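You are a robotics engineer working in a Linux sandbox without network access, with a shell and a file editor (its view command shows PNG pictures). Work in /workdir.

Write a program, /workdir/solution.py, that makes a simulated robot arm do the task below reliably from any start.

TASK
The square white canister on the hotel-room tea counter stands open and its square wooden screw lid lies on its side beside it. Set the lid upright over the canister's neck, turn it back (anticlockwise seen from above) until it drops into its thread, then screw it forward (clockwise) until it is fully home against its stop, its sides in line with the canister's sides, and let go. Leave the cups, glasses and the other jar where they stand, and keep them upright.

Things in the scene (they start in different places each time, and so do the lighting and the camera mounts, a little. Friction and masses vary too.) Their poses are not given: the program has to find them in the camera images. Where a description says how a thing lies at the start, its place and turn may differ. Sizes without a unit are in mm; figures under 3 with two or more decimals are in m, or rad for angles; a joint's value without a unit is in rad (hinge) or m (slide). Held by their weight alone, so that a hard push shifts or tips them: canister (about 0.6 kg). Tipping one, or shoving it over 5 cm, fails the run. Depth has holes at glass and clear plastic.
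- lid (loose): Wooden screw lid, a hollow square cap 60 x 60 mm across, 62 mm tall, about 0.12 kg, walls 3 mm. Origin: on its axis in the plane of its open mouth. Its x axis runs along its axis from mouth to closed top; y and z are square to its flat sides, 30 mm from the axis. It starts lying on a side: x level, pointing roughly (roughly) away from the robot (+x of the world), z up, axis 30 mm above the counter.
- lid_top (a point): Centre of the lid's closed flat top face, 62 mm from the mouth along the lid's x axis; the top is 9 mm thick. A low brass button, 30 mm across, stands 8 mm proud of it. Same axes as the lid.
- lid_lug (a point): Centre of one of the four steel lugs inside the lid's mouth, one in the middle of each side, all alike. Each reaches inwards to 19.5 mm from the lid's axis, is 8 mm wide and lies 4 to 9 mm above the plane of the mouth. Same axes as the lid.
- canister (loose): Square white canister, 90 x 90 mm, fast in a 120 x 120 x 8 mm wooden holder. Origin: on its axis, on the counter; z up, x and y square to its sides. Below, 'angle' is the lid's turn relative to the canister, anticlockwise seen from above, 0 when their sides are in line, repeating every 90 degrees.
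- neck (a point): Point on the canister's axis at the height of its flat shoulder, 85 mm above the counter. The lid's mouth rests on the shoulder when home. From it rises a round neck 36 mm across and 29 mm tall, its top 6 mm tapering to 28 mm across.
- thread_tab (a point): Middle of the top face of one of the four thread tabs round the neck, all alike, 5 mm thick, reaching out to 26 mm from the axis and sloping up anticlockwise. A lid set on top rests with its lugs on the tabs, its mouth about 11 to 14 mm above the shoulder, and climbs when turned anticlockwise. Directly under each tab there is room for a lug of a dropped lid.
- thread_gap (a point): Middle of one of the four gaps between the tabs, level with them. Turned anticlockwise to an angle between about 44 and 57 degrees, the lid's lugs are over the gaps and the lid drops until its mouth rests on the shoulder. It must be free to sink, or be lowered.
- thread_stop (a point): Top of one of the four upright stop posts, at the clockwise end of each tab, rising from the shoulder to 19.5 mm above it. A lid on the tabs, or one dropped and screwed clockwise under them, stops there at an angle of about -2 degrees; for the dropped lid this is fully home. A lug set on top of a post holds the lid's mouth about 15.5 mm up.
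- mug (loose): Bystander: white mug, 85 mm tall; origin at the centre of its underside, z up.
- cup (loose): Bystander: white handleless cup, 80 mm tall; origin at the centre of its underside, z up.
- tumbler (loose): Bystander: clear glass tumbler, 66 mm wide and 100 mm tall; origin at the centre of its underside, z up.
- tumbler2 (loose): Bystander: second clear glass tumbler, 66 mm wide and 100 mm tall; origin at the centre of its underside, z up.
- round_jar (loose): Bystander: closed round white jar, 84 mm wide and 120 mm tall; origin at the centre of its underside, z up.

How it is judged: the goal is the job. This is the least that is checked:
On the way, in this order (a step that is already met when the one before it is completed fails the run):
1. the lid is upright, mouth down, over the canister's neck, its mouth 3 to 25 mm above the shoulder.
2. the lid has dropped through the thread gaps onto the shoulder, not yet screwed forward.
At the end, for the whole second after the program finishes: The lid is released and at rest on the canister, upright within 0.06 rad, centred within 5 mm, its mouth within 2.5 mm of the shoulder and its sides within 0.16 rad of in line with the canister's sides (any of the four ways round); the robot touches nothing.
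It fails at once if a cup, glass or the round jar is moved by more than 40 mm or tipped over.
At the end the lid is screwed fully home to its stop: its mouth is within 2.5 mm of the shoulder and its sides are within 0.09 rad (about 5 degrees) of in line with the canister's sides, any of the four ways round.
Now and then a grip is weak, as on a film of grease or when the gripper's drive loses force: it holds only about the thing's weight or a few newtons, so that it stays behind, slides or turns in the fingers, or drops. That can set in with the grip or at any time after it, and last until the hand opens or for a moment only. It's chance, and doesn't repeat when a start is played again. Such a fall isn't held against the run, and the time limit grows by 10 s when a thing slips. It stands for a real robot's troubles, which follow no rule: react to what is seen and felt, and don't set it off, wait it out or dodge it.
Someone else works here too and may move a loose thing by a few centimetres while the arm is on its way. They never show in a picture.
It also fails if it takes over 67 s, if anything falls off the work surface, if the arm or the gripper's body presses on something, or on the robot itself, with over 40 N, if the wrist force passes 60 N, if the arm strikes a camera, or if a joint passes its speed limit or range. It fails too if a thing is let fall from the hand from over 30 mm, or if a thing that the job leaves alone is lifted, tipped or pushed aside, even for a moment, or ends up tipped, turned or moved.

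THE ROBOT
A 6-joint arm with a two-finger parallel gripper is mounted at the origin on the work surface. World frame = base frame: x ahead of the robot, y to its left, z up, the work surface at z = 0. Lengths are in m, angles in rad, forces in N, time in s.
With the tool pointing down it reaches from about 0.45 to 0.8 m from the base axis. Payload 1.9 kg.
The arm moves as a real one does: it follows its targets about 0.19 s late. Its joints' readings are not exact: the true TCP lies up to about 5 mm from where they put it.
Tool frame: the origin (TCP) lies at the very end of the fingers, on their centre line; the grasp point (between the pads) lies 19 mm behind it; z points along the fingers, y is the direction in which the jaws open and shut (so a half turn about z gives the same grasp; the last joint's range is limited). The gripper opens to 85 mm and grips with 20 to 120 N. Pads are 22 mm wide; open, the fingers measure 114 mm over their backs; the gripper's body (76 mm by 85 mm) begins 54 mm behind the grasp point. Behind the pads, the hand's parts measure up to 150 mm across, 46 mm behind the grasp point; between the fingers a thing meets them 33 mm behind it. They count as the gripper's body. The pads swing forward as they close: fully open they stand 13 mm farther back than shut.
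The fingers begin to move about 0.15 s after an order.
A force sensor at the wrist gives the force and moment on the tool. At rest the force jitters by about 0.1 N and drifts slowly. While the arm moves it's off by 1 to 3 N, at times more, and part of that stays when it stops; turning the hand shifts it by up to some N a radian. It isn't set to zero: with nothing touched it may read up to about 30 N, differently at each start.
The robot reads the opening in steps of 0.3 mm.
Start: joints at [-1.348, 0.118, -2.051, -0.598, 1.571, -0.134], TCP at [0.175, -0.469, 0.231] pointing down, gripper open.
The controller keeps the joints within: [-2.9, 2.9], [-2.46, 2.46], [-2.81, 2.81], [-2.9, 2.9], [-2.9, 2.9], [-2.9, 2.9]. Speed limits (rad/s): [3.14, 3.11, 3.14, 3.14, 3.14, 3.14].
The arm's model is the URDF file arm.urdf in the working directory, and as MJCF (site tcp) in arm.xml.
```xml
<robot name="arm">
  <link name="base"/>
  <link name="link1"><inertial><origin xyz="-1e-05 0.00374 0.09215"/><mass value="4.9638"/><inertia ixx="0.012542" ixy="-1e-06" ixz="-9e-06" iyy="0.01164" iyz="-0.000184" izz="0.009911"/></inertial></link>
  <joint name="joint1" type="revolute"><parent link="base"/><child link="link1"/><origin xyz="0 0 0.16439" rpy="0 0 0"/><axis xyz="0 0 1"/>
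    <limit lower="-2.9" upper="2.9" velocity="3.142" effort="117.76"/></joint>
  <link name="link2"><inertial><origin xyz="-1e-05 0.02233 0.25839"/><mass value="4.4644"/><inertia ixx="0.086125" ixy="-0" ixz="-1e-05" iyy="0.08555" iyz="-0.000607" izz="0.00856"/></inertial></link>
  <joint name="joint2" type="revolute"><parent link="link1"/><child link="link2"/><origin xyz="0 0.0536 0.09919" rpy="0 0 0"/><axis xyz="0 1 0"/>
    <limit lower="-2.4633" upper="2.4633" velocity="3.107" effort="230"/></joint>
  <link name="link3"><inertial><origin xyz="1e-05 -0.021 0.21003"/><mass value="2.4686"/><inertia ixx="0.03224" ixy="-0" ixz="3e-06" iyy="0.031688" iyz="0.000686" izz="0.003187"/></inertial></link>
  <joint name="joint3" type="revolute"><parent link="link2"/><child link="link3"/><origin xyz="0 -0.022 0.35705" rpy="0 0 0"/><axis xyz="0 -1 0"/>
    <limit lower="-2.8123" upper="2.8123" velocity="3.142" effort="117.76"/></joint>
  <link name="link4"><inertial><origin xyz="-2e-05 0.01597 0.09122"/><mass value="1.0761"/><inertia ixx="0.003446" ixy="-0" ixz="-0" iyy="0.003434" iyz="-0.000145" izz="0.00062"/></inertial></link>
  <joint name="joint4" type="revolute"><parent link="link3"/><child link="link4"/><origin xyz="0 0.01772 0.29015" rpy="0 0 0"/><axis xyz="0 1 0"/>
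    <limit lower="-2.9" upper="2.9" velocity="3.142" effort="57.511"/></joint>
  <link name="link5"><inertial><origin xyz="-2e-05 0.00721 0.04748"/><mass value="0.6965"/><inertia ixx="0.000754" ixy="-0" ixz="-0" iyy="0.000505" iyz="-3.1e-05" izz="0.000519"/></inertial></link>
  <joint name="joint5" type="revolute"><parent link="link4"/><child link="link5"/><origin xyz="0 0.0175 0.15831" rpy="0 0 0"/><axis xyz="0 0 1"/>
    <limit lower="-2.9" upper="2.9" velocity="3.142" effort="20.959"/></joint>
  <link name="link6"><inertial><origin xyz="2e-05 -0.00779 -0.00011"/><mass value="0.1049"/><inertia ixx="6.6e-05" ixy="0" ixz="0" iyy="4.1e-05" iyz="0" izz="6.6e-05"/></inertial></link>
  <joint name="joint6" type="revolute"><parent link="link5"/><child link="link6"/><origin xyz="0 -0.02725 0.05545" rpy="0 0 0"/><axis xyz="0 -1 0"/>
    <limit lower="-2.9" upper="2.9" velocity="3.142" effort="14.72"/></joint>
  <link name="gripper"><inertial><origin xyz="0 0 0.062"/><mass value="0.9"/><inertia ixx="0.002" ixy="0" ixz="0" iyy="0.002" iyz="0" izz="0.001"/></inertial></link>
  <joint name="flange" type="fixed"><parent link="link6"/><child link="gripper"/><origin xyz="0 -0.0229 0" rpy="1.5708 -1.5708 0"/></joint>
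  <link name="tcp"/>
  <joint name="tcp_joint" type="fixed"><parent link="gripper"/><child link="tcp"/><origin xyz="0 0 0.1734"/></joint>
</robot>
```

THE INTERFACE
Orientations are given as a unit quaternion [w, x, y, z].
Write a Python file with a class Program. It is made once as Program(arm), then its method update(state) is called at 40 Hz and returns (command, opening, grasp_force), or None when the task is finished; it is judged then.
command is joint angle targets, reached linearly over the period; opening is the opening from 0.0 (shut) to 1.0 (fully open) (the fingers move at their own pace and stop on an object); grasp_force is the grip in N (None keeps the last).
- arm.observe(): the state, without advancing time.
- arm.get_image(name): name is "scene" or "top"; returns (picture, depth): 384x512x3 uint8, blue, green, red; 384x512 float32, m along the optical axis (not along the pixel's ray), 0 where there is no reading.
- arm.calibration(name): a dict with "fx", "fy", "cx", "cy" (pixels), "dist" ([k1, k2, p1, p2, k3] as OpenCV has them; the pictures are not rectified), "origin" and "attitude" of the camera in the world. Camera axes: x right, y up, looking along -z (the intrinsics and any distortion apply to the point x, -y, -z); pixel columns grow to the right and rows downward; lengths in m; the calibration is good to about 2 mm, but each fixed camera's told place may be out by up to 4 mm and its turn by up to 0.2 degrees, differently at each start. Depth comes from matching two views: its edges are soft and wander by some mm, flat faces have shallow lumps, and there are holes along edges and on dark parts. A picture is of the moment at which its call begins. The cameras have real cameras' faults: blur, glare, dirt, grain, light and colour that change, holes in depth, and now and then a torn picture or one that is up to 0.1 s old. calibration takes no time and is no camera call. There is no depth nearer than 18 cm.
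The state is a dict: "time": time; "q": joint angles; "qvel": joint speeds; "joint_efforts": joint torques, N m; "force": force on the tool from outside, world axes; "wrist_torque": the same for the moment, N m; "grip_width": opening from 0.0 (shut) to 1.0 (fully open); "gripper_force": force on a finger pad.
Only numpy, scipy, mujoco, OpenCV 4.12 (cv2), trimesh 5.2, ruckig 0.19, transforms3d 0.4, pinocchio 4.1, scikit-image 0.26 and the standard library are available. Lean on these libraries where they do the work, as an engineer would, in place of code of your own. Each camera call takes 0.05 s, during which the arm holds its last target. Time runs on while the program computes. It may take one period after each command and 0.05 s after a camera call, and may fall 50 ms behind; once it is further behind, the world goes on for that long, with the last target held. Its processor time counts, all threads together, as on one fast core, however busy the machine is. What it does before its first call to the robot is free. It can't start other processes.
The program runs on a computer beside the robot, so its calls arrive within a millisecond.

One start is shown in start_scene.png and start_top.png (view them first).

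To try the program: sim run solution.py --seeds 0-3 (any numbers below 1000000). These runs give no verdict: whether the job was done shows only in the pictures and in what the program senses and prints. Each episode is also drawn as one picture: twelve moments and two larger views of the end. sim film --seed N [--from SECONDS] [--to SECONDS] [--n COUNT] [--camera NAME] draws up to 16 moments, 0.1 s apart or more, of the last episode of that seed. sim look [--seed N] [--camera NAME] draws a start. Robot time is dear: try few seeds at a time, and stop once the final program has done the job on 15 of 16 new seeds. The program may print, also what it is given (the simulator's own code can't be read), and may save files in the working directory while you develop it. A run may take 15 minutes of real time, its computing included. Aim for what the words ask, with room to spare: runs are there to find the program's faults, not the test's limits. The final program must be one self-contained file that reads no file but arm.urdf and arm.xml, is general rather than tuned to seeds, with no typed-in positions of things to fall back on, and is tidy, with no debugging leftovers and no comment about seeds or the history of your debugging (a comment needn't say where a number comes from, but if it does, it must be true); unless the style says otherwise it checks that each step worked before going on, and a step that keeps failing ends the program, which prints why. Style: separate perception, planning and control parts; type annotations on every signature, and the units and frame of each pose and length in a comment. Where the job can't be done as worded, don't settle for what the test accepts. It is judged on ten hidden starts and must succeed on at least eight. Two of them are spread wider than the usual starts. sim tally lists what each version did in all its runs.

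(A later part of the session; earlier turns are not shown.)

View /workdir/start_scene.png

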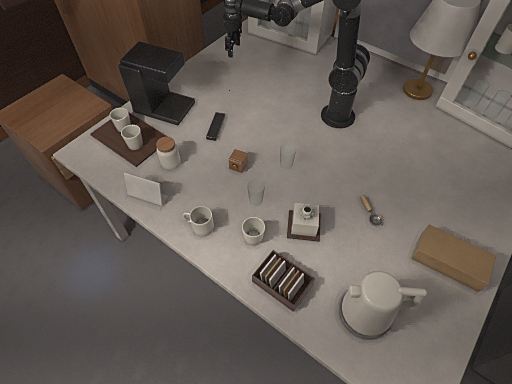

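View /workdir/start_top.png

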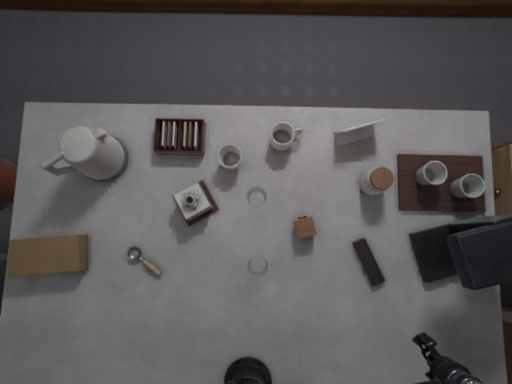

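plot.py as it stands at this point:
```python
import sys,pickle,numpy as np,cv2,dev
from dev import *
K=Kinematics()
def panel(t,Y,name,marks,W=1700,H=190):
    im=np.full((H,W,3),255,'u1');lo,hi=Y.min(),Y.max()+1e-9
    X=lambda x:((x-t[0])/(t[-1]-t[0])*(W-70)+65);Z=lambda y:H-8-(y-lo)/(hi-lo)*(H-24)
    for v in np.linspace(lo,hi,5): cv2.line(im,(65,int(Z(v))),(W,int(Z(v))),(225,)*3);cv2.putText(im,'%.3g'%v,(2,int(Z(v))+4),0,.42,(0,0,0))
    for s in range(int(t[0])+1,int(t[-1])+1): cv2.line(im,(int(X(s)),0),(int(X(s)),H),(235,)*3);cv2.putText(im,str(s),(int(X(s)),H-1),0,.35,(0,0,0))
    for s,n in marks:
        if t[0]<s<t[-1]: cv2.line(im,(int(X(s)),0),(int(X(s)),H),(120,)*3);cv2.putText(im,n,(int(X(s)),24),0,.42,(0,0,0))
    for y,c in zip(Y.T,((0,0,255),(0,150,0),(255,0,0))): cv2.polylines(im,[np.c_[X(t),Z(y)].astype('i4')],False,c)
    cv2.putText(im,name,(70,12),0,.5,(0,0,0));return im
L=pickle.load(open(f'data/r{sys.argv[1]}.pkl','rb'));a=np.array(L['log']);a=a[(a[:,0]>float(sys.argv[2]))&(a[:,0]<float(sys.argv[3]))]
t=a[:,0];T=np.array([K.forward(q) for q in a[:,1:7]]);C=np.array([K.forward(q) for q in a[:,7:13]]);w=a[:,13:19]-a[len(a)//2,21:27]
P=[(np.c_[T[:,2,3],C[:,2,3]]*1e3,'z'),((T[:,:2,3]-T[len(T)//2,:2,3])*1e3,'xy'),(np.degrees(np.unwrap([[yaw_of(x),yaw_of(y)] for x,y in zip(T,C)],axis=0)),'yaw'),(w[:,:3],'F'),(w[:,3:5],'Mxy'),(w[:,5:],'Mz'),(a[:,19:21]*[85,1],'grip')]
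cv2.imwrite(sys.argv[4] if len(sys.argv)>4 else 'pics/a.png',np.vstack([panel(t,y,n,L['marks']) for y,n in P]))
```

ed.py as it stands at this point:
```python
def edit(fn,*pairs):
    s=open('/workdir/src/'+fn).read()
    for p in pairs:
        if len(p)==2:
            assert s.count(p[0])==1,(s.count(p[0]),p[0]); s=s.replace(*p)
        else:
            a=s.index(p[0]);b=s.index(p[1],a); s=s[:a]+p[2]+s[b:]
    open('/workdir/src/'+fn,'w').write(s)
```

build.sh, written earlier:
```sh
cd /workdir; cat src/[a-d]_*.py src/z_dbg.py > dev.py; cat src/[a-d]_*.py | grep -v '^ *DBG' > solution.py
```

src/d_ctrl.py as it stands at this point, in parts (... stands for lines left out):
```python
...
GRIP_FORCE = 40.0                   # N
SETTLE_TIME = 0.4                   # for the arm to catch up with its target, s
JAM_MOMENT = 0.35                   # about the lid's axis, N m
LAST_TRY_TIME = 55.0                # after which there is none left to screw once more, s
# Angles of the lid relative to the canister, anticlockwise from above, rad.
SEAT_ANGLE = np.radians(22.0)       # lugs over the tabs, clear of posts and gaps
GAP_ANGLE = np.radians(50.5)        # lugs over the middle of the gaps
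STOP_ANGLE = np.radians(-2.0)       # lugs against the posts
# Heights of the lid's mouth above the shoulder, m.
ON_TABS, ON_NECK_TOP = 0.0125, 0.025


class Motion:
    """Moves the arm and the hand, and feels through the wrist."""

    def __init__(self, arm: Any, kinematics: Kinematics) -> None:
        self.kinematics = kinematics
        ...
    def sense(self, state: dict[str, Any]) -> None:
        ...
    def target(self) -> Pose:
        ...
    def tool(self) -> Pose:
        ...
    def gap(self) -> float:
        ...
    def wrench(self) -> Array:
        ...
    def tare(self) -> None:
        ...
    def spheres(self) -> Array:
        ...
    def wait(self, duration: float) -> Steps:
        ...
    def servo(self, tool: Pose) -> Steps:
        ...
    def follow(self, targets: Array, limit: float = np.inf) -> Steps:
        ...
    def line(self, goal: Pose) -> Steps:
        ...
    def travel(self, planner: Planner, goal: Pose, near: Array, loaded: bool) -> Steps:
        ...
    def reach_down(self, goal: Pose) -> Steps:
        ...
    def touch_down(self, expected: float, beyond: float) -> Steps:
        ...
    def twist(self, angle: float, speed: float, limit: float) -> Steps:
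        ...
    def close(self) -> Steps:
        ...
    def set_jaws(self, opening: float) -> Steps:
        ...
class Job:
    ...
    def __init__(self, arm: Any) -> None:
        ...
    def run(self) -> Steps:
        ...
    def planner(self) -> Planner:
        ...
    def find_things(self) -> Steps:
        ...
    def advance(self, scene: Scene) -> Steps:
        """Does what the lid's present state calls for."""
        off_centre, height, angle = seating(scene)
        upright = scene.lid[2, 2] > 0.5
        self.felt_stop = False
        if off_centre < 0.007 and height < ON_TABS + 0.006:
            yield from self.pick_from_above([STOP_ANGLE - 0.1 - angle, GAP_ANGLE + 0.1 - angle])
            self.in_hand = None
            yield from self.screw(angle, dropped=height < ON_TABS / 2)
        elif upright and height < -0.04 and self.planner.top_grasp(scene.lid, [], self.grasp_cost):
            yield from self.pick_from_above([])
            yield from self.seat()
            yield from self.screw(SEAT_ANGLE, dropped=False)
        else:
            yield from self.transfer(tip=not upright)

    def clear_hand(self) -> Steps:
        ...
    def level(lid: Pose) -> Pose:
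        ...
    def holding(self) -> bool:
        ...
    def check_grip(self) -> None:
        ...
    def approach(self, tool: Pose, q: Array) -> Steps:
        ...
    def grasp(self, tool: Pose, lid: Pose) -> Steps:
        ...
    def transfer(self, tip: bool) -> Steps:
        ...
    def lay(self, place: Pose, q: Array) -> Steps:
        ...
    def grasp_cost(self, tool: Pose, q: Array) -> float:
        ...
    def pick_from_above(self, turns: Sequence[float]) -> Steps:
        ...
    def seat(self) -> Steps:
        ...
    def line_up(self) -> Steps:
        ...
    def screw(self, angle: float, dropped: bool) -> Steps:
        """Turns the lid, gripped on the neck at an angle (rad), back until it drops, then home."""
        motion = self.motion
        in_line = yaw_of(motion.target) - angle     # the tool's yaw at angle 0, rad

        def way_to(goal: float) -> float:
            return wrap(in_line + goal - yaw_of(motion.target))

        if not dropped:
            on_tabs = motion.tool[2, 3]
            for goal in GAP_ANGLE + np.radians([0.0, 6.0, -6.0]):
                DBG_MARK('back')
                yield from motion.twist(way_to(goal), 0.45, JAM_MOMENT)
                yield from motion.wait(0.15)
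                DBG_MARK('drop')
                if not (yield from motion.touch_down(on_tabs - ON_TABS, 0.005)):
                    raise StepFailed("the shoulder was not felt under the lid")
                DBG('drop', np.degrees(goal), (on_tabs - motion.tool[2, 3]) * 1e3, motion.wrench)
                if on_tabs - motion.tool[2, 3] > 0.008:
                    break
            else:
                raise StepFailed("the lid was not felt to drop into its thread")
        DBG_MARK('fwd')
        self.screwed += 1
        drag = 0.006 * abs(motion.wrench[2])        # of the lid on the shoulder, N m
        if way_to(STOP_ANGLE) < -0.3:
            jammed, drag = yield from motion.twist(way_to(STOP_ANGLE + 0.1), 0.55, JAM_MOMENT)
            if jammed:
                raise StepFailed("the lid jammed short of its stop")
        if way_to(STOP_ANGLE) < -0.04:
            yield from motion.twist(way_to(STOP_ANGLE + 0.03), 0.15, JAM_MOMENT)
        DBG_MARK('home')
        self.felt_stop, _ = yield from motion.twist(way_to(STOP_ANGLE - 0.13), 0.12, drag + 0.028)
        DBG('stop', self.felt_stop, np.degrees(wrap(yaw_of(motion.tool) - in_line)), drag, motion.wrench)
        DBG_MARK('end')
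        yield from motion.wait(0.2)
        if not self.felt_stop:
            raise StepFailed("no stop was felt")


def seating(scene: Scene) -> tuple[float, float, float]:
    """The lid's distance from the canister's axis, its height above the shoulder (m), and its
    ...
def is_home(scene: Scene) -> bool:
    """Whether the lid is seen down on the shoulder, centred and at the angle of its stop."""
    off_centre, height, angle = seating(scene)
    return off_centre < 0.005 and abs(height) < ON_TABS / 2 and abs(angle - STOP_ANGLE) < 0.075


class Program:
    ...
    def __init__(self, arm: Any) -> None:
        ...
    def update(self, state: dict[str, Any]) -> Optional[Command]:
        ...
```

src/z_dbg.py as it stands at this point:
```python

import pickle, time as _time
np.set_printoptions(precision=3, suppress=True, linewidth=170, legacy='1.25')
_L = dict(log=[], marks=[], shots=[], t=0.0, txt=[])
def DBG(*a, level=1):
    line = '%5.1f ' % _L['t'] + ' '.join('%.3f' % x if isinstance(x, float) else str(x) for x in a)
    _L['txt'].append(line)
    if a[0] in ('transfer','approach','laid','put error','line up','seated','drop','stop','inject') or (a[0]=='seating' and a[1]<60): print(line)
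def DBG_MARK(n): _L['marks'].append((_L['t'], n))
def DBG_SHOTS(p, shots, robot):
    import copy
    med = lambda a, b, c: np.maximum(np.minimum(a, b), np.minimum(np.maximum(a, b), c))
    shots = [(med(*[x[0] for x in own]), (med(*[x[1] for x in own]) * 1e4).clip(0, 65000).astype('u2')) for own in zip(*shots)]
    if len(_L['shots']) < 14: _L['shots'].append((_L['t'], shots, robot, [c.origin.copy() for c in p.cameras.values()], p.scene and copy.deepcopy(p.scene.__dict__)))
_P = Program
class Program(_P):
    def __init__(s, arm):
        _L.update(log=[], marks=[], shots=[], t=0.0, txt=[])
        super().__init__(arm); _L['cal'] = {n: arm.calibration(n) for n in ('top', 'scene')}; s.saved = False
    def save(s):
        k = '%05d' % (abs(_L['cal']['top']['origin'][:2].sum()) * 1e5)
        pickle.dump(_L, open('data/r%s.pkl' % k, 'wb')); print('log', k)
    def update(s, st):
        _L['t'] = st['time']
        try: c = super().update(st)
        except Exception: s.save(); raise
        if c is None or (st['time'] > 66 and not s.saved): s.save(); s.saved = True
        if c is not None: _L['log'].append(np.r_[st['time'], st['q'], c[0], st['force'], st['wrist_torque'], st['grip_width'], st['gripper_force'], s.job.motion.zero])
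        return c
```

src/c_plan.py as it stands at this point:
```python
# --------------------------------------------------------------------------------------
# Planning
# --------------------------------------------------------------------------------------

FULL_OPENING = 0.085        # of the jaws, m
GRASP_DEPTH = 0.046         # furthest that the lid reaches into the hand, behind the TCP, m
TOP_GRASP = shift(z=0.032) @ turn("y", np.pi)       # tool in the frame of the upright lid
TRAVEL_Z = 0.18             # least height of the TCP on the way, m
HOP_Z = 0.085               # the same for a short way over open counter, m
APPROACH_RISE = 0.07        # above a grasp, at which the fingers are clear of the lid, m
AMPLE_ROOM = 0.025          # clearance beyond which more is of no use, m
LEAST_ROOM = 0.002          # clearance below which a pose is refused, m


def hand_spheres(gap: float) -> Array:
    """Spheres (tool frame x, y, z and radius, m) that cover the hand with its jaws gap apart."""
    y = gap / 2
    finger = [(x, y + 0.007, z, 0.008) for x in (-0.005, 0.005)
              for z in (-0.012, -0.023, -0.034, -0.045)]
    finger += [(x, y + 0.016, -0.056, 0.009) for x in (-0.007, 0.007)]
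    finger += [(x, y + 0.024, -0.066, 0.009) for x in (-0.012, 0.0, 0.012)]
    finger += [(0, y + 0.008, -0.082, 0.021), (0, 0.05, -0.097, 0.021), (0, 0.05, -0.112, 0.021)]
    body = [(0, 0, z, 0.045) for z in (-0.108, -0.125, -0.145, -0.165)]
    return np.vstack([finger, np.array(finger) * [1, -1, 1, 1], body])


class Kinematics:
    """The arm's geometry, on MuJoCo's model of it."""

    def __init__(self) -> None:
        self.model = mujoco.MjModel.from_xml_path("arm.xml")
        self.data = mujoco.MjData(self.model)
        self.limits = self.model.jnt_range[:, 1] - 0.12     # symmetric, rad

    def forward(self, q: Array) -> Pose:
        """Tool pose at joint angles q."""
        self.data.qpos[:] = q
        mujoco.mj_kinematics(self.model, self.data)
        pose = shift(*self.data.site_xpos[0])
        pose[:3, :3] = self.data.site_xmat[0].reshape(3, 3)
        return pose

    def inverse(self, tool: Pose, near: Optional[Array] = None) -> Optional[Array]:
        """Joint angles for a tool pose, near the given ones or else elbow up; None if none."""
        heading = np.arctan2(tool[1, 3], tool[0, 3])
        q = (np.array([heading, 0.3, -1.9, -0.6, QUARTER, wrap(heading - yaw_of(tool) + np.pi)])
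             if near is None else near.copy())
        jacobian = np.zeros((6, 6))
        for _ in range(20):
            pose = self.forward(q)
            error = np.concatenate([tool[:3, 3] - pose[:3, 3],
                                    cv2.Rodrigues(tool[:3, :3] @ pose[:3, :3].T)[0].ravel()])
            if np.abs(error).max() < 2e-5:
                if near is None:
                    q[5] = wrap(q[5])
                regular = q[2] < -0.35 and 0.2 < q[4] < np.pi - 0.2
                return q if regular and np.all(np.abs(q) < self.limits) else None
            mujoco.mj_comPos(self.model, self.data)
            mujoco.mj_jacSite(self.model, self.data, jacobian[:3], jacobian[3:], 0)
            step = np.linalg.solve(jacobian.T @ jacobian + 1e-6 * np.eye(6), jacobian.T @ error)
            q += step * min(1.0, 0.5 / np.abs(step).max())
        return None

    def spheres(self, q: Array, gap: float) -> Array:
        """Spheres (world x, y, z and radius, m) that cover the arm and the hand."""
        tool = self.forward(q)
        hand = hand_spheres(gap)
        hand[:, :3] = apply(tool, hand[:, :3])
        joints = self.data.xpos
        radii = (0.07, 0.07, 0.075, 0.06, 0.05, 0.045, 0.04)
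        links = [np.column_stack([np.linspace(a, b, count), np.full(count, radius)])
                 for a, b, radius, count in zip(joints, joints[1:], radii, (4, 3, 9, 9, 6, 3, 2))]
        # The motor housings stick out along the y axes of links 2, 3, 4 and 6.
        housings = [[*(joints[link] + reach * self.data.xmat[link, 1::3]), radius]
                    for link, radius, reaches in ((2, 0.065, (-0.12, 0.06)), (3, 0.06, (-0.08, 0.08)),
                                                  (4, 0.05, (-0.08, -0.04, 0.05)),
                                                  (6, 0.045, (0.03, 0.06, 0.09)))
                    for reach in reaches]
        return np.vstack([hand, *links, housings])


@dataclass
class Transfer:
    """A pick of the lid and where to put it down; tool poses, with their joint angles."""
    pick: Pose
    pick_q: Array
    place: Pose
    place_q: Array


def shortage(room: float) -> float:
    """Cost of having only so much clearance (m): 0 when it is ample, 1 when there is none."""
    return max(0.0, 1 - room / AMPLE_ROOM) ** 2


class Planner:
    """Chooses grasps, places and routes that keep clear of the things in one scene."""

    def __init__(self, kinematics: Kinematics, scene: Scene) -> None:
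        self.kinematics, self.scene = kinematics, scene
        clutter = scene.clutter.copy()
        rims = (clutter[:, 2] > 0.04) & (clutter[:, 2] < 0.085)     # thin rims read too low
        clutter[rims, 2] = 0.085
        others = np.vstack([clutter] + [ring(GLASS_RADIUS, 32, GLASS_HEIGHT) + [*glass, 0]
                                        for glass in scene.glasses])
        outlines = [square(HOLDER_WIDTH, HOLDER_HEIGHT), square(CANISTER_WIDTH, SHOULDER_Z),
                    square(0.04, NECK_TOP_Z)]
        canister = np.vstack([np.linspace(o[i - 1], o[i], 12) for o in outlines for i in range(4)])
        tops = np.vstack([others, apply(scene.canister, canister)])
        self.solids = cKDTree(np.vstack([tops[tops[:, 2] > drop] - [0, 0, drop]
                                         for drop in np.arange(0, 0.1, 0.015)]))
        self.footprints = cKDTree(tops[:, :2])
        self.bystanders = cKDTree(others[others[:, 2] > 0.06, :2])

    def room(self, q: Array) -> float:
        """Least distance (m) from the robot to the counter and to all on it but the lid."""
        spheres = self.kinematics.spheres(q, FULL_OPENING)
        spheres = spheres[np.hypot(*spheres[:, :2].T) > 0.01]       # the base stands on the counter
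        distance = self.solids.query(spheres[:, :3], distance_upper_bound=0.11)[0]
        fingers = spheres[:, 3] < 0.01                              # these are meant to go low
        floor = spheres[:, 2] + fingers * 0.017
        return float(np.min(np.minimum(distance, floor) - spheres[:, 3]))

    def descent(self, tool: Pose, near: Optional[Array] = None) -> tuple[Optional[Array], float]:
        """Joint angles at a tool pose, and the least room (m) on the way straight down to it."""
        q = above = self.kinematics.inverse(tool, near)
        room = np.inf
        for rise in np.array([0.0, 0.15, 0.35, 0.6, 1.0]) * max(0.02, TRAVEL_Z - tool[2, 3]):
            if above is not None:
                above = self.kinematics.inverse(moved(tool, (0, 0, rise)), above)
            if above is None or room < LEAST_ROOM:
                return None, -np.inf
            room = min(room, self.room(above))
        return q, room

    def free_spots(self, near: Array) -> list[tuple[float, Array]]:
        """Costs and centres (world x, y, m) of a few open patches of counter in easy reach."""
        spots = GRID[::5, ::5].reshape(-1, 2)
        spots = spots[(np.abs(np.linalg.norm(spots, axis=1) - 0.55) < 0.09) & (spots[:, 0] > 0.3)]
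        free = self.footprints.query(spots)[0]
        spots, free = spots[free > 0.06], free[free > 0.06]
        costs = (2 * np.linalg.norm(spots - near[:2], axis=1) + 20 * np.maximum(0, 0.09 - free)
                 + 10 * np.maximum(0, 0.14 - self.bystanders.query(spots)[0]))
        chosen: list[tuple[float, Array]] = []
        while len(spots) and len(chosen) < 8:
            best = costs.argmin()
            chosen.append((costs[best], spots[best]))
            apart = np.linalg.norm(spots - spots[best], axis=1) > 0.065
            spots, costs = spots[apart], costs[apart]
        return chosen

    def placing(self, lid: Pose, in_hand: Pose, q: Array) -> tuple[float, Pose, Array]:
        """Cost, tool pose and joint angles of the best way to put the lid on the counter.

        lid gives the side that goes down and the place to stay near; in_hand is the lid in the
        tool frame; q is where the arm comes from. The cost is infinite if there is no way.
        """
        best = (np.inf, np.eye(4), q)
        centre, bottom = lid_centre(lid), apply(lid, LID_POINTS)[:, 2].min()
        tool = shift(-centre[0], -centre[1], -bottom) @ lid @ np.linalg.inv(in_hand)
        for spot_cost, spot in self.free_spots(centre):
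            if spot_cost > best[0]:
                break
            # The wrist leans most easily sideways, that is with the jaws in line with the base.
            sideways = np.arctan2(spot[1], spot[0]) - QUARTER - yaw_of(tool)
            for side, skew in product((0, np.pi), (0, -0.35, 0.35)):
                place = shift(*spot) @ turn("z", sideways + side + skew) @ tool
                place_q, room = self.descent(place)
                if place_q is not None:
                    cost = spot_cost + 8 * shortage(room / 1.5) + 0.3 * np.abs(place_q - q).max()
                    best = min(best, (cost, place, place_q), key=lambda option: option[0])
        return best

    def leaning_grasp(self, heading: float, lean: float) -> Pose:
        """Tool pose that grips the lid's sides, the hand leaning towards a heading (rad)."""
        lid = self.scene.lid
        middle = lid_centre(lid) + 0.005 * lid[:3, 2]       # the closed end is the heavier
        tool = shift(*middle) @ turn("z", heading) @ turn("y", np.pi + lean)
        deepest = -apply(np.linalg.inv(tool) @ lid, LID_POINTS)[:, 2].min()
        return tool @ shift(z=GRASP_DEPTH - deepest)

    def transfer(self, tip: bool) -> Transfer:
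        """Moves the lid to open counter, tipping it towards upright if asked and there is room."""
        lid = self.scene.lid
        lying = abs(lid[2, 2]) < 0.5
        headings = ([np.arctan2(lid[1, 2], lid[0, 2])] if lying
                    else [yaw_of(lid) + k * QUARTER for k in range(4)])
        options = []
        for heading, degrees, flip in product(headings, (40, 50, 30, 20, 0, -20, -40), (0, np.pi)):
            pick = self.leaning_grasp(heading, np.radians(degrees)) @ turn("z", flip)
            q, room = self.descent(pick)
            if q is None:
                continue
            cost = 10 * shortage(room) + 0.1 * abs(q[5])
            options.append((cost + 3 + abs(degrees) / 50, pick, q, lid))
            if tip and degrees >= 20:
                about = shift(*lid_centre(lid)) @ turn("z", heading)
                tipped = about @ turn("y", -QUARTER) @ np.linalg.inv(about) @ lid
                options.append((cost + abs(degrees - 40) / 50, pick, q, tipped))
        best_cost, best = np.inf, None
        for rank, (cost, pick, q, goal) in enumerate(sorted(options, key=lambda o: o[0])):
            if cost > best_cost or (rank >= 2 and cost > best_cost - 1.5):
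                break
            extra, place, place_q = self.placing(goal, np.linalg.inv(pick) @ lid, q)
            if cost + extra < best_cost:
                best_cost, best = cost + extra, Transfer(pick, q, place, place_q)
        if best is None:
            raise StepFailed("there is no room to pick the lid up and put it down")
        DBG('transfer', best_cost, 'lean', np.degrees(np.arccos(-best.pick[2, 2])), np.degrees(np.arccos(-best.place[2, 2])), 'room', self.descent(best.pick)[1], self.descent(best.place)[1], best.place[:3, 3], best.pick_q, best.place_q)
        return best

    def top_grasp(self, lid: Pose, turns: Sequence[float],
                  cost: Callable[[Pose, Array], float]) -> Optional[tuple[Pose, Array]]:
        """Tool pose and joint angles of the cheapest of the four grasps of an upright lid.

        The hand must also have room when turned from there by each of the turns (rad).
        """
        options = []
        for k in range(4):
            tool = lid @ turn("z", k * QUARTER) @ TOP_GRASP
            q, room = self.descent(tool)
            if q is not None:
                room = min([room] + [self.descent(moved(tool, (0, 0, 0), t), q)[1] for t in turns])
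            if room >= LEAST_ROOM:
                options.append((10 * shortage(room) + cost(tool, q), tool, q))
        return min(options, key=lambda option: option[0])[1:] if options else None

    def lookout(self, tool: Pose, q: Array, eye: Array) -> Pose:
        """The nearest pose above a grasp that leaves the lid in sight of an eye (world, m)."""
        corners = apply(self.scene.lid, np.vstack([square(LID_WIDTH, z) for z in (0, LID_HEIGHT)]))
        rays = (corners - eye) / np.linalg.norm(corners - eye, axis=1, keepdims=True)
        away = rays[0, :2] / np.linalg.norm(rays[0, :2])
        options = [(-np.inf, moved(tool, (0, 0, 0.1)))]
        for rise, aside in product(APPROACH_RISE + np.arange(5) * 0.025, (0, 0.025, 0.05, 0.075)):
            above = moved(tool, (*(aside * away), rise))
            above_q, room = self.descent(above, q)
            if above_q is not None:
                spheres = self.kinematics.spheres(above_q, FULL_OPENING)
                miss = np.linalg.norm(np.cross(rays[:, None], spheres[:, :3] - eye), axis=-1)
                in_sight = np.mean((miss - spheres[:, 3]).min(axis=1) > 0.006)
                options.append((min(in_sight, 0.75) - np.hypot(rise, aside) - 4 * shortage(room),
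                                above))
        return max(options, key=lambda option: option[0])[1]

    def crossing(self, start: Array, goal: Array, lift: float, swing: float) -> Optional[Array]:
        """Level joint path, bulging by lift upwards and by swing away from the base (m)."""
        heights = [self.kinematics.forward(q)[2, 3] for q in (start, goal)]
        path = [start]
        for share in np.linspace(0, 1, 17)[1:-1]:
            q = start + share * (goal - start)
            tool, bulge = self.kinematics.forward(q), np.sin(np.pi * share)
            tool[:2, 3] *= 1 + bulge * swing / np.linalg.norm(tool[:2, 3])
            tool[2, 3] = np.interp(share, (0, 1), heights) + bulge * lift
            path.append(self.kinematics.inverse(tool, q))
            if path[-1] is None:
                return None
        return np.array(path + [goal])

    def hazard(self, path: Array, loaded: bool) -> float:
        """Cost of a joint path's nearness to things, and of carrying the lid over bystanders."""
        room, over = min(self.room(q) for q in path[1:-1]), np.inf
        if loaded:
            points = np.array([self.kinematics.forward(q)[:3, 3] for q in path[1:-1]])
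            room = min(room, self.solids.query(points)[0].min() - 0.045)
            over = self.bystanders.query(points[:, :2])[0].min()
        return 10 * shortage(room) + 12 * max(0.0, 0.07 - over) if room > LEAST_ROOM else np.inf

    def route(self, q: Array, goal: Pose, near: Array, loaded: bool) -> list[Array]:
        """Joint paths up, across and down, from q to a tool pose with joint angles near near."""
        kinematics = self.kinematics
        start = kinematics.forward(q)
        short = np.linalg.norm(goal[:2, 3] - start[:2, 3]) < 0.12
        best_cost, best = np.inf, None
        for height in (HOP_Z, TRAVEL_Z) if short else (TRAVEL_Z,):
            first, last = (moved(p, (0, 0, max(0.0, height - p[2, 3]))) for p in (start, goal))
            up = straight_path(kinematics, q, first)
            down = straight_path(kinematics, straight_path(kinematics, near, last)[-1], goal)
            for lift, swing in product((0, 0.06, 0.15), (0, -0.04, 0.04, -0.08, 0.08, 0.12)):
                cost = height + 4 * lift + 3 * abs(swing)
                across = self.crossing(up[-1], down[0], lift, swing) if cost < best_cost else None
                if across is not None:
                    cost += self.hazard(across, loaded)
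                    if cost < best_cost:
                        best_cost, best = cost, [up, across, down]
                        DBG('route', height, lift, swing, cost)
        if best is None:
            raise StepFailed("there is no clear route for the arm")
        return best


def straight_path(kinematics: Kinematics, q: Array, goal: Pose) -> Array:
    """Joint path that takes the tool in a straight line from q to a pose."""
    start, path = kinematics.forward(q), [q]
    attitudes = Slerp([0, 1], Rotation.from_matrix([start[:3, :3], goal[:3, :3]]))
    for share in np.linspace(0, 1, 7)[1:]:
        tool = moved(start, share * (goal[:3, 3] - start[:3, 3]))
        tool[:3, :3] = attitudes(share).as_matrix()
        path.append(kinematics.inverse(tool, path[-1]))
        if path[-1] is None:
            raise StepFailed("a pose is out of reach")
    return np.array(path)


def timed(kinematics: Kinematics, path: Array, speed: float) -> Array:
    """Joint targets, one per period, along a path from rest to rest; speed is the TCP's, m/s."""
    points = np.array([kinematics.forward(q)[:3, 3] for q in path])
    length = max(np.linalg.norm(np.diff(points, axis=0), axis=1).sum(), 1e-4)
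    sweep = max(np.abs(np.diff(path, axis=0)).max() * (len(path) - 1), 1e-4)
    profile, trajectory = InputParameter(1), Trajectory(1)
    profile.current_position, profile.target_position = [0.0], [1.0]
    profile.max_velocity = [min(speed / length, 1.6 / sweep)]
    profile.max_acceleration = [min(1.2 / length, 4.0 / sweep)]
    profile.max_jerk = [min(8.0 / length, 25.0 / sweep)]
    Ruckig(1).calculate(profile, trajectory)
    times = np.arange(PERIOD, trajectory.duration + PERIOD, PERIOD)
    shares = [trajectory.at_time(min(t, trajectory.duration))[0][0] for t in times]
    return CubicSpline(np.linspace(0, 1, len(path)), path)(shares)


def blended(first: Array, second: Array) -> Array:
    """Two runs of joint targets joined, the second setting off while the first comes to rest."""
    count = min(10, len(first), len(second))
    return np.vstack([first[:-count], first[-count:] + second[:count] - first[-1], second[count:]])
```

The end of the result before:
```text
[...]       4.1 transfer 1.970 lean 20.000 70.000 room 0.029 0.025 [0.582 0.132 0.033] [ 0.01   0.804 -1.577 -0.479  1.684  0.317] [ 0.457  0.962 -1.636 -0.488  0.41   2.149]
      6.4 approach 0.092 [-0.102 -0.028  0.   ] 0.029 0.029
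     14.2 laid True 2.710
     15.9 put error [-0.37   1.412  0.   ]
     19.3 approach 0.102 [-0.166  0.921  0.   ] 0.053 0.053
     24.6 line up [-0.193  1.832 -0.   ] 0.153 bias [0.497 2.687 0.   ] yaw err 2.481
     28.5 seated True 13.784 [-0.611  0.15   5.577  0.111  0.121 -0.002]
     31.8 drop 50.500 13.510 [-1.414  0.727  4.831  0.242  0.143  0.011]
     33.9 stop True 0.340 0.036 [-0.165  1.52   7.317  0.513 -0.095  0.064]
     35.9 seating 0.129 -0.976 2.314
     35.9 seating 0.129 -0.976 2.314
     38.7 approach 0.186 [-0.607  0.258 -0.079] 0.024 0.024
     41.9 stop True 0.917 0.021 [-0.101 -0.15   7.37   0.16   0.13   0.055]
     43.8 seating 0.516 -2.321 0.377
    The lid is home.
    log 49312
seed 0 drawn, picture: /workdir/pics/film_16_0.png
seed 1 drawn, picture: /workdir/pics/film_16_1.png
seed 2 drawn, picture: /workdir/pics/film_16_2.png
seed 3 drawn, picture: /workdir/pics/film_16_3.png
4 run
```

```bash
cd /workdir; python3 plot.py 49312 27 43 pics/b.png; python3 rep.py 47440:5 46798:5 49493:6 49312:6 | grep -v '^   ' | grep -v now
```

View /workdir/pics/b.png

View /workdir/pics/a.png

```text
 33.5 can score 0.622
 33.5 lid score 0.091 0.791
 33.5 canister [(0.71, 0.21, [553.0, 88.1, 0.0], 49.3), (0.72, 0.69, [554.8, 90.2, 0.0], 47.7)]
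 33.5 lid [(0.0, 0.0, [564.0, 96.0, 91.0], 3.8), (0.77, 0.86, [560.5, 92.2, 91.0], 45.4)]
 33.5 glass [0.89 0.8 ]
 33.5 seating 1.063 -2.320 -2.342
  0.0 seating 1.063 -2.320 -2.342
 34.7 can score 0.562
 34.7 lid score 0.091 0.815
 34.7 canister [(0.95, 0.26, [560.4, -171.7, 0.0], 38.6), (0.85, 0.72, [560.5, -171.9, 0.0], 38.1)]
 34.7 lid [(0.84, 0.06, [565.0, -171.1, 91.0], 47.4), (0.84, 0.91, [565.2, -166.9, 91.0], 37.4)]
 34.7 glass [0.92 0.86]
 34.7 seating 0.387 -1.971 -0.743
  0.0 seating 0.387 -1.971 -0.743
 35.9 can score 0.644
 35.9 lid score 0.091 0.887
 35.9 canister [(0.85, 0.52, [385.0, 242.1, 0.0], 54.3), (0.87, 0.73, [383.5, 243.0, 0.0], 54.2)]
 35.9 lid [(0.73, 0.52, [383.3, 240.8, 91.0], 54.7), (0.79, 1.0, [392.0, 244.7, 91.0], 52.5)]
 35.9 glass [0.87 0.85]
 35.9 seating 0.642 -4.467 -1.486
  0.0 seating 0.642 -4.467 -1.486
 35.9 can score 0.582
 35.9 lid score 0.091 0.842
 35.9 canister [(0.94, 0.51, [443.7, -222.0, 0.0], 6.7), (0.87, 0.79, [442.9, -223.0, 0.0], 7.0)]
 35.9 lid [(0.84, 0.38, [441.2, -222.0, 91.0], 5.5), (0.82, 1.0, [448.1, -218.7, 91.0], 9.5)]
 35.9 glass [0.9  0.81]
 35.9 seating 0.129 -0.976 2.314
 35.9 seating 0.129 -0.976 2.314
 35.9 route 0.085 0 0 0.085
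  0.0 seating 0.129 -0.976 2.314
```

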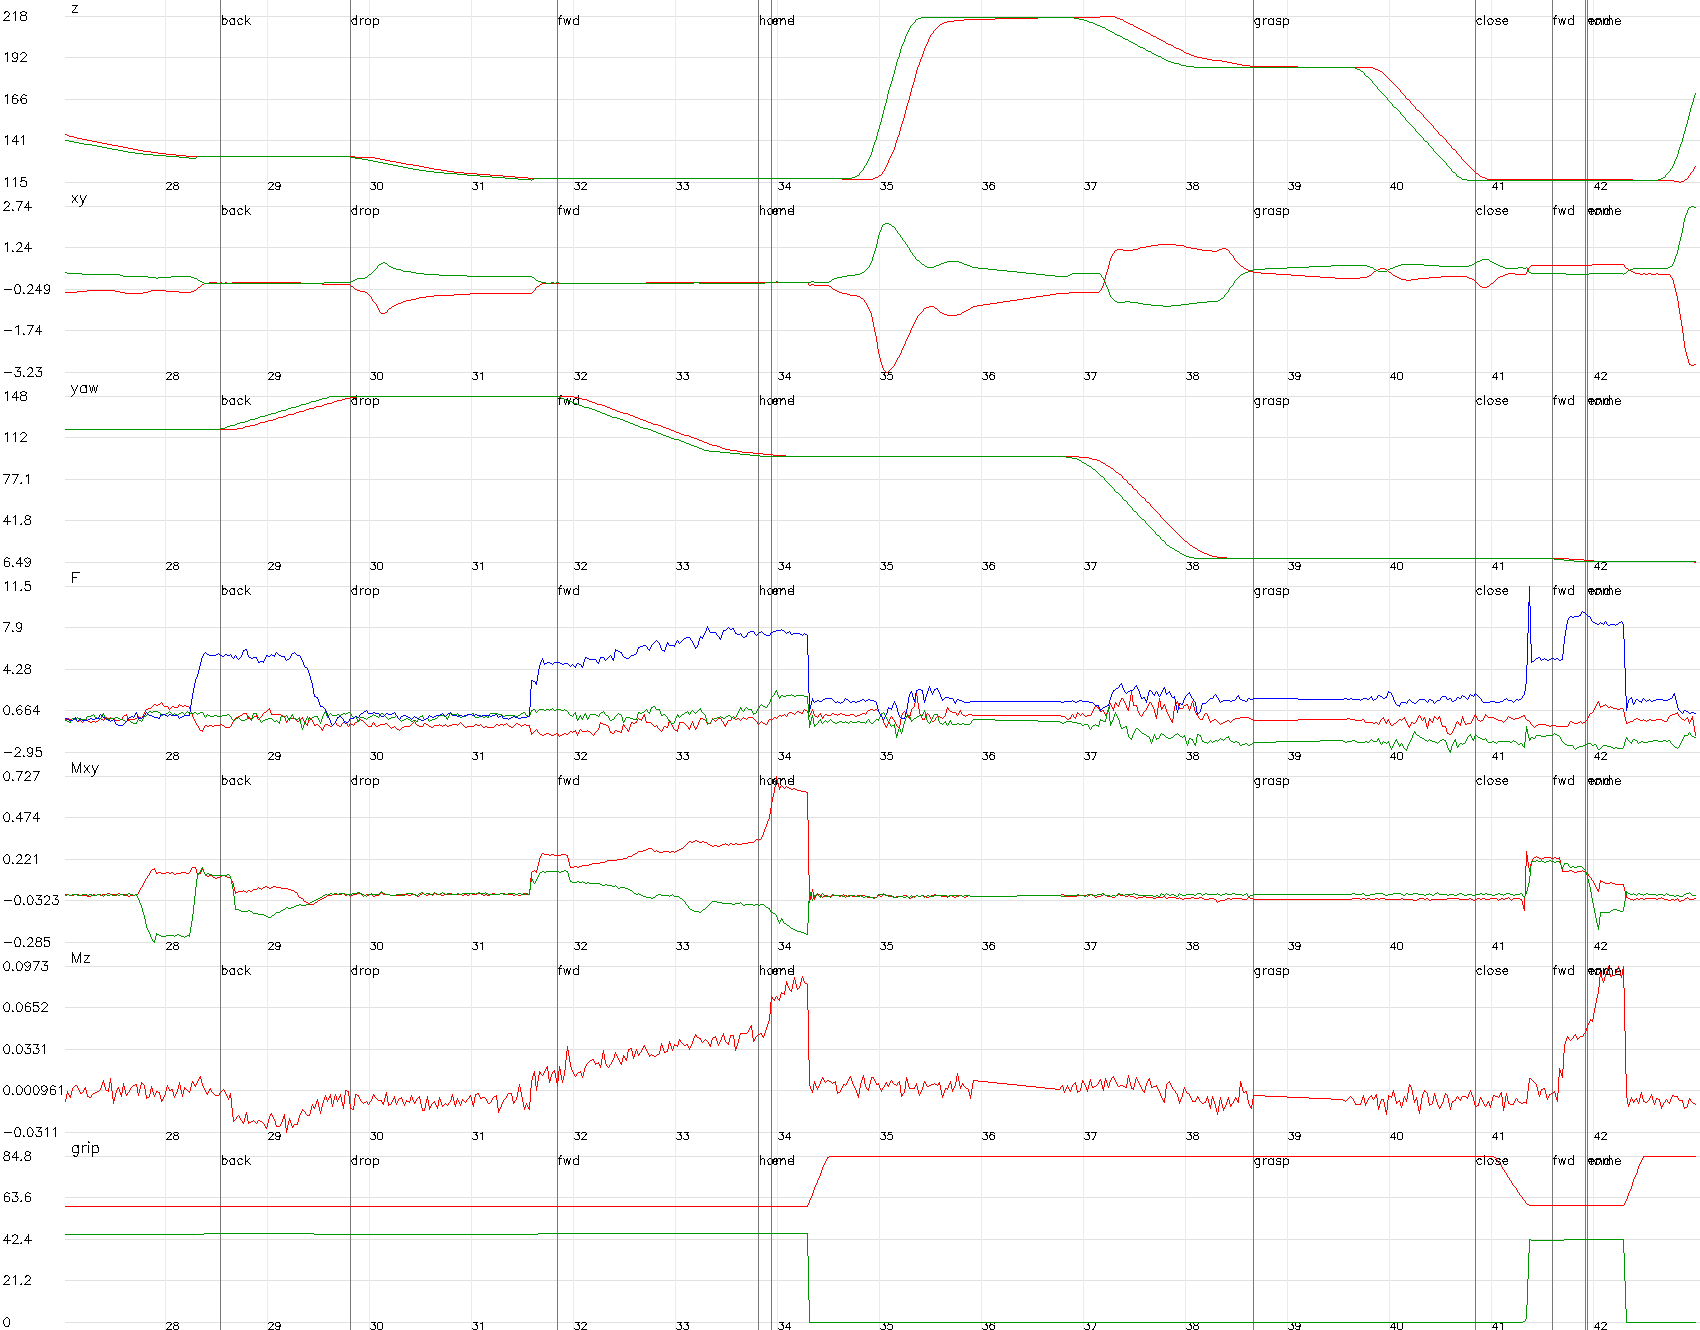

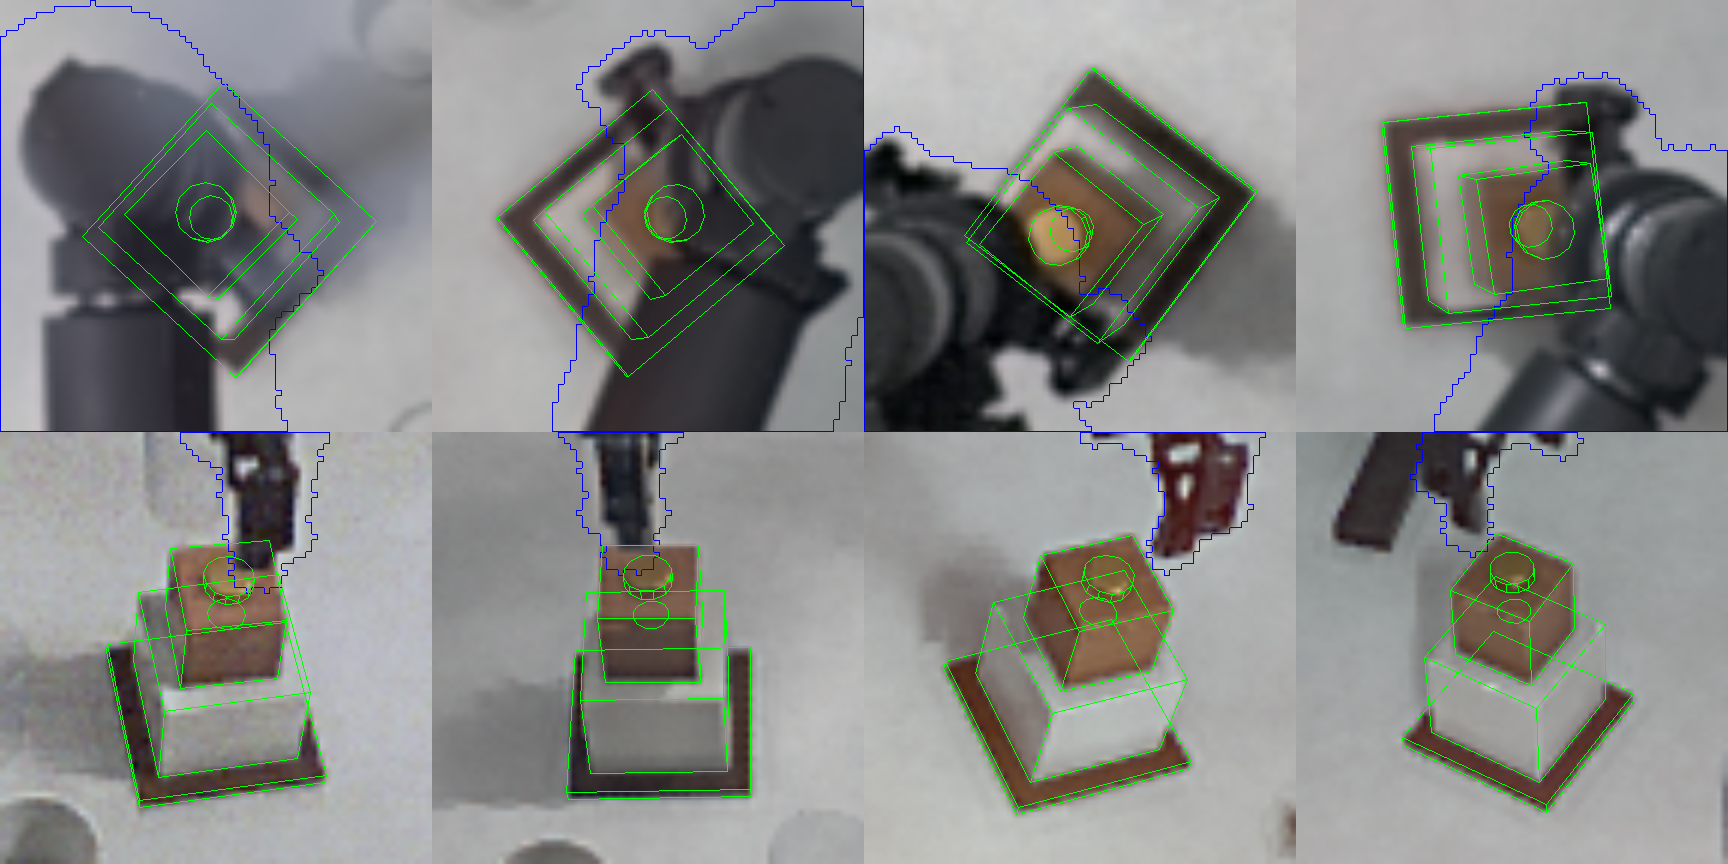

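```bash
cd /workdir; python3 - <<'E'
from ed import edit
edit('d_ctrl.py',
('''        yield from motion.wait(0.2)
        if not self.felt_stop:
            raise StepFailed("no stop was felt")
''','''        if not self.felt_stop:
            raise StepFailed("no stop was felt")
        # One lug meets its post first; a little more brings the others up to theirs.
        yield from motion.twist(-0.035, 0.12, JAM_MOMENT)
        yield from motion.wait(0.2)
'''),
("dropped=height < ON_TABS / 2)","dropped=height < SEEN_DOWN)"),
("abs(height) < ON_TABS / 2 and abs(angle - STOP_ANGLE) < 0.075","-0.01 < height < SEEN_DOWN and abs(angle - STOP_ANGLE) < 0.08"),
('''ON_TABS, ON_NECK_TOP = 0.0125, 0.025
''','''ON_TABS, ON_NECK_TOP = 0.0135, 0.025
SEEN_DOWN = 0.004                   # a lid seen lower than this has dropped
'''),
)
edit('z_dbg.py',
("s.saved = False\n","""s.saved = False
        def both(first):
            yield from first
            print('DONE at', _L['t'])
            j = s.job
            if _L['t'] < 58:
                try:
                    yield from j.motion.travel(j.planner, j.kinematics.forward(j.start_q), j.start_q, False)
                    sc = j.perception.survey(j.motion.spheres()); a = seating(sc); f = _L['shots'][1][4]
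                    print('CHECK canister moved', (sc.canister[:2, 3] - f['canister'][:2, 3]) * 1e3, round(np.degrees(wrap(yaw_of(sc.canister) - yaw_of(f['canister']), QUARTER)), 1), 'glasses', cdist(f['glasses'], sc.glasses).min(1) * 1e3)
                except StepFailed as e: print('CHECK failed', e)
        s.steps = both(s.steps)
"""),
)
edit('c_plan.py',(", best.place[:3, 3], best.pick_q, best.place_q)",", best.pick[:2, 3], best.place[:2, 3])"))
E
sh build.sh; rm data/r*; sim run dev.py --seeds 4-9
```

```text
seed 4: ran (43.23 s, 8.93 s of it while the program computed)
  peaks (forces smoothed over 0.04 s; joint_speed as a share of its limit): {'wrist_N': 6.81, 'joint_speed': 0.51}
  printed:
      0.1 transfer 0.515 lean 40.000 50.000 room 0.040 0.045 [ 0.566 -0.216] [ 0.563 -0.216]
      3.6 approach 0.095 [ 1.791 -2.127  0.   ] 0.040 0.040
     12.3 laid True -2.226
     14.0 put error [ 5.983  1.713 -0.   ]
     17.0 approach 0.102 [ 0.461 -3.371 -1.   ] 0.053 0.053
    17.0 s: the lid cannot be gripped from above
     21.1 approach 0.102 [-1.387 -3.011 -1.   ] 0.053 0.053
    21.1 s: the lid cannot be gripped from above
     25.2 approach 0.102 [-1.182 -2.963 -1.   ] 0.053 0.053
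    25.2 s: the lid cannot be gripped from above
     29.4 approach 0.102 [-1.075 -2.884 -1.   ] 0.053 0.053
    29.4 s: the lid cannot be gripped from above
     33.6 approach 0.102 [-1.226 -3.103 -1.   ] 0.053 0.053
    33.6 s: the lid cannot be gripped from above
     37.8 approach 0.102 [-1.315 -2.776 -1.   ] 0.053 0.053
    37.8 s: the lid cannot be gripped from above
    Giving up: the steps keep failing.
    DONE at 37.825
    CHECK canister moved [-0.003  0.005] 0.0 glasses [4.    5.657]
    log 45808
seed 5: ran (46.03 s, 5.05 s of it while the program computed)
  peaks (forces smoothed over 0.04 s; joint_speed as a share of its limit): {'wrist_N': 8.54, 'joint_speed': 0.51}
  printed:
      0.1 transfer 0.495 lean 40.000 50.000 room 0.040 0.045 [0.571 0.219] [0.582 0.215]
      4.4 approach 0.095 [-0.629  0.907  0.   ] 0.040 0.040
     11.7 laid True 6.769
     13.5 put error [1.506 3.37  0.   ]
     16.6 approach 0.102 [0.818 2.776 0.   ] 0.053 0.053
     22.0 line up [ 1.605  2.251 -0.   ] -0.262 bias [1.913 3.542 0.   ] yaw err -1.855
     26.2 seated True 14.091 [-1.312  1.837  4.699  0.428  0.372  0.013]
     29.4 drop 50.500 13.446 [-0.22  -0.523  5.454 -0.063  0.168  0.131]
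     32.8 stop False -8.139 0.038 [ 0.794  1.089  7.059  0.254  0.022 -0.043]
    32.8 s: no stop was felt
     34.5 seating 0.325 -2.255 -2.198
     34.5 seating 0.325 -2.255 -2.198
     36.3 approach 0.185 [-0.098 -0.115  0.257] 0.024 0.024
     39.2 stop True -2.188 0.009 [ 0.362  0.907  0.248  0.219 -0.13   0.043]
     41.3 seating 0.592 -2.247 -2.382
    The lid is home.
    DONE at 41.2833
     44.0 seating 0.348 -2.808 -1.699
    CHECK canister moved [-1.324 -3.954] -8.6 glasses [5.657 0.   ]
    log 49061
seed 6: ran (39.48 s, 3.76 s of it while the program computed)
  peaks (forces smoothed over 0.04 s; joint_speed as a share of its limit): {'wrist_N': 11.31, 'joint_speed': 0.51}
  printed:
      0.1 transfer 0.517 lean 40.000 50.000 room 0.040 0.045 [ 0.51  -0.138] [ 0.503 -0.136]
      3.5 approach 0.095 [ 0.165 -0.736  0.   ] 0.040 0.040
     11.6 laid True 2.284
     13.3 put error [0.515 1.147 0.   ]
     16.4 approach 0.102 [ 0.651 -0.596  0.   ] 0.053 0.053
     21.9 line up [-1.331  0.439 -0.   ] 0.303 bias [-0.978 -0.128  0.   ] yaw err -2.128
     26.1 seated True 14.093 [-0.954 -0.261  5.609 -0.06   0.24  -0.007]
     29.4 drop 50.500 13.511 [-1.971 -2.163  7.26  -0.322  0.212  0.028]
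     31.7 stop True -1.144 0.031 [1.134 1.968 8.944 0.352 0.077 0.06 ]
     34.0 seating 0.073 -1.950 -0.209
    The lid is home.
    DONE at 34.0
     37.4 seating 0.475 -1.117 -0.265
    CHECK canister moved [-0.273 -1.523] -1.1 glasses [4.    5.657]
    log 49192
seed 7: ran (50.84 s, 9.59 s of it while the program computed)
  peaks (forces smoothed over 0.04 s; joint_speed as a share of its limit): {'wrist_N': 12.38, 'joint_speed': 0.51}
  printed:
      0.1 transfer 0.530 lean 40.000 50.000 room 0.040 0.045 [0.454 0.268] [0.459 0.265]
    4.5 s: the lid cannot be made out
      6.5 transfer 0.532 lean 40.000 50.000 room 0.040 0.045 [0.455 0.269] [0.459 0.265]
    8.6 s: the lid cannot be made out
     10.5 transfer 0.533 lean 40.000 50.000 room 0.040 0.045 [0.455 0.269] [0.459 0.265]
    12.7 s: the lid cannot be made out
     14.7 transfer 0.532 lean 40.000 50.000 room 0.040 0.045 [0.455 0.269] [0.459 0.265]
     16.9 approach 0.095 [-0.36  -0.233  0.   ] 0.040 0.040
     25.8 laid True -1.172
     27.5 put error [2.393 1.859 0.   ]
    30.7 s: the lid cannot be made out
    32.8 s: the lid cannot be made out; moving the arm aside
    40.4 s: the lid cannot be made out
    44.7 s: the lid cannot be made out
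    Giving up: the steps keep failing.
    DONE at 44.6583
    CHECK canister moved [ 0.032 -0.061] -0.1 glasses [4. 4.]
    log 45978
seed 8: ran (30.32 s, 7.1 s of it while the program computed)
  peaks (forces smoothed over 0.04 s; joint_speed as a share of its limit): {'wrist_N': 1.47, 'joint_speed': 0.48}; upsets: ['lid was moved 16 mm at 2.7 s']
  printed:
      0.1 transfer 0.530 lean 40.000 50.000 room 0.040 0.045 [ 0.55 -0.28] [ 0.544 -0.277]
      4.0 approach 0.095 [ 8.834 12.16   0.   ] 0.040 0.040
      4.0 transfer 0.526 lean 40.000 50.000 room 0.040 0.045 [ 0.559 -0.268] [ 0.563 -0.257]
      5.9 approach 0.095 [ 0.474 -0.585  0.   ] 0.040 0.040
      5.9 transfer 0.776 lean 30.000 60.000 room 0.024 0.041 [ 0.557 -0.268] [ 0.564 -0.256]
     10.1 approach 0.094 [0.229 1.908 0.   ] 0.024 0.024
    10.1 s: things keep moving
     12.2 transfer 0.524 lean 40.000 50.000 room 0.040 0.045 [ 0.56  -0.267] [ 0.563 -0.257]
     16.2 approach 0.095 [-0.164 -1.35   0.   ] 0.040 0.040
     16.2 transfer 0.778 lean 30.000 60.000 room 0.024 0.041 [ 0.557 -0.268] [ 0.564 -0.256]
     20.4 approach 0.094 [-0.197  1.676  0.   ] 0.024 0.024
     20.4 transfer 0.523 lean 40.000 50.000 room 0.040 0.045 [ 0.559 -0.267] [ 0.563 -0.257]
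     24.5 approach 0.095 [ 0.223 -1.695  0.   ] 0.040 0.040
    24.5 s: things keep moving
    24.5 s: a pose is out of reach
    24.5 s: a pose is out of reach
    24.5 s: a pose is out of reach
    24.5 s: a pose is out of reach
    Giving up: the steps keep failing.
    DONE at 24.4583
    CHECK canister moved [-0.004 -0.012] -0.0 glasses [0.    5.657]
    log 50836
seed 9: ran (40.98 s, 4.3 s of it while the program computed)
  peaks (forces smoothed over 0.04 s; joint_speed as a share of its limit): {'wrist_N': 13.19, 'joint_speed': 0.51}; upsets: ['lid was moved 22 mm at 3.0 s']
  printed:
      0.1 transfer 1.732 lean 30.000 60.000 room 0.018 0.041 [0.603 0.153] [0.582 0.194]
      4.1 approach 0.094 [-19.507 -11.109   0.   ] 0.022 0.018
      4.1 transfer 3.442 lean 40.000 50.000 room 0.012 0.045 [0.583 0.142] [0.582 0.195]
      6.1 approach 0.095 [0.954 0.635 0.   ] 0.012 0.012
     14.0 laid True 4.533
     15.7 put error [-0.715 -2.631 -0.   ]
     18.9 approach 0.102 [1.153 0.724 0.   ] 0.053 0.053
     24.1 line up [-2.448 -1.025 -0.   ] -0.135 bias [-2.891  0.4    0.   ] yaw err 0.786
     28.3 seated True 14.071 [-1.001  0.287  5.689  0.099  0.209  0.016]
     31.5 drop 50.500 13.505 [-1.583  1.504  5.615  0.163  0.241 -0.   ]
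     33.8 stop True -0.946 0.035 [ 0.867 -0.3    6.847  0.367 -0.27   0.074]
     36.0 seating 0.166 -0.452 -0.204
    The lid is home.
    DONE at 36.0417
     38.9 seating 1.821 -3.141 -1.227
    CHECK canister moved [-0.765 -0.411] -1.9 glasses [5.657 4.   ]
    log 47609
seed 4 drawn, picture: /workdir/pics/film_22_4.png
seed 5 drawn, picture: /workdir/pics/film_22_5.png
seed 6 drawn, picture: /workdir/pics/film_22_6.png
seed 7 drawn, picture: /workdir/pics/film_22_7.png
seed 8 drawn, picture: /workdir/pics/film_22_8.png
seed 9 drawn, picture: /workdir/pics/film_22_9.png
6 run
```

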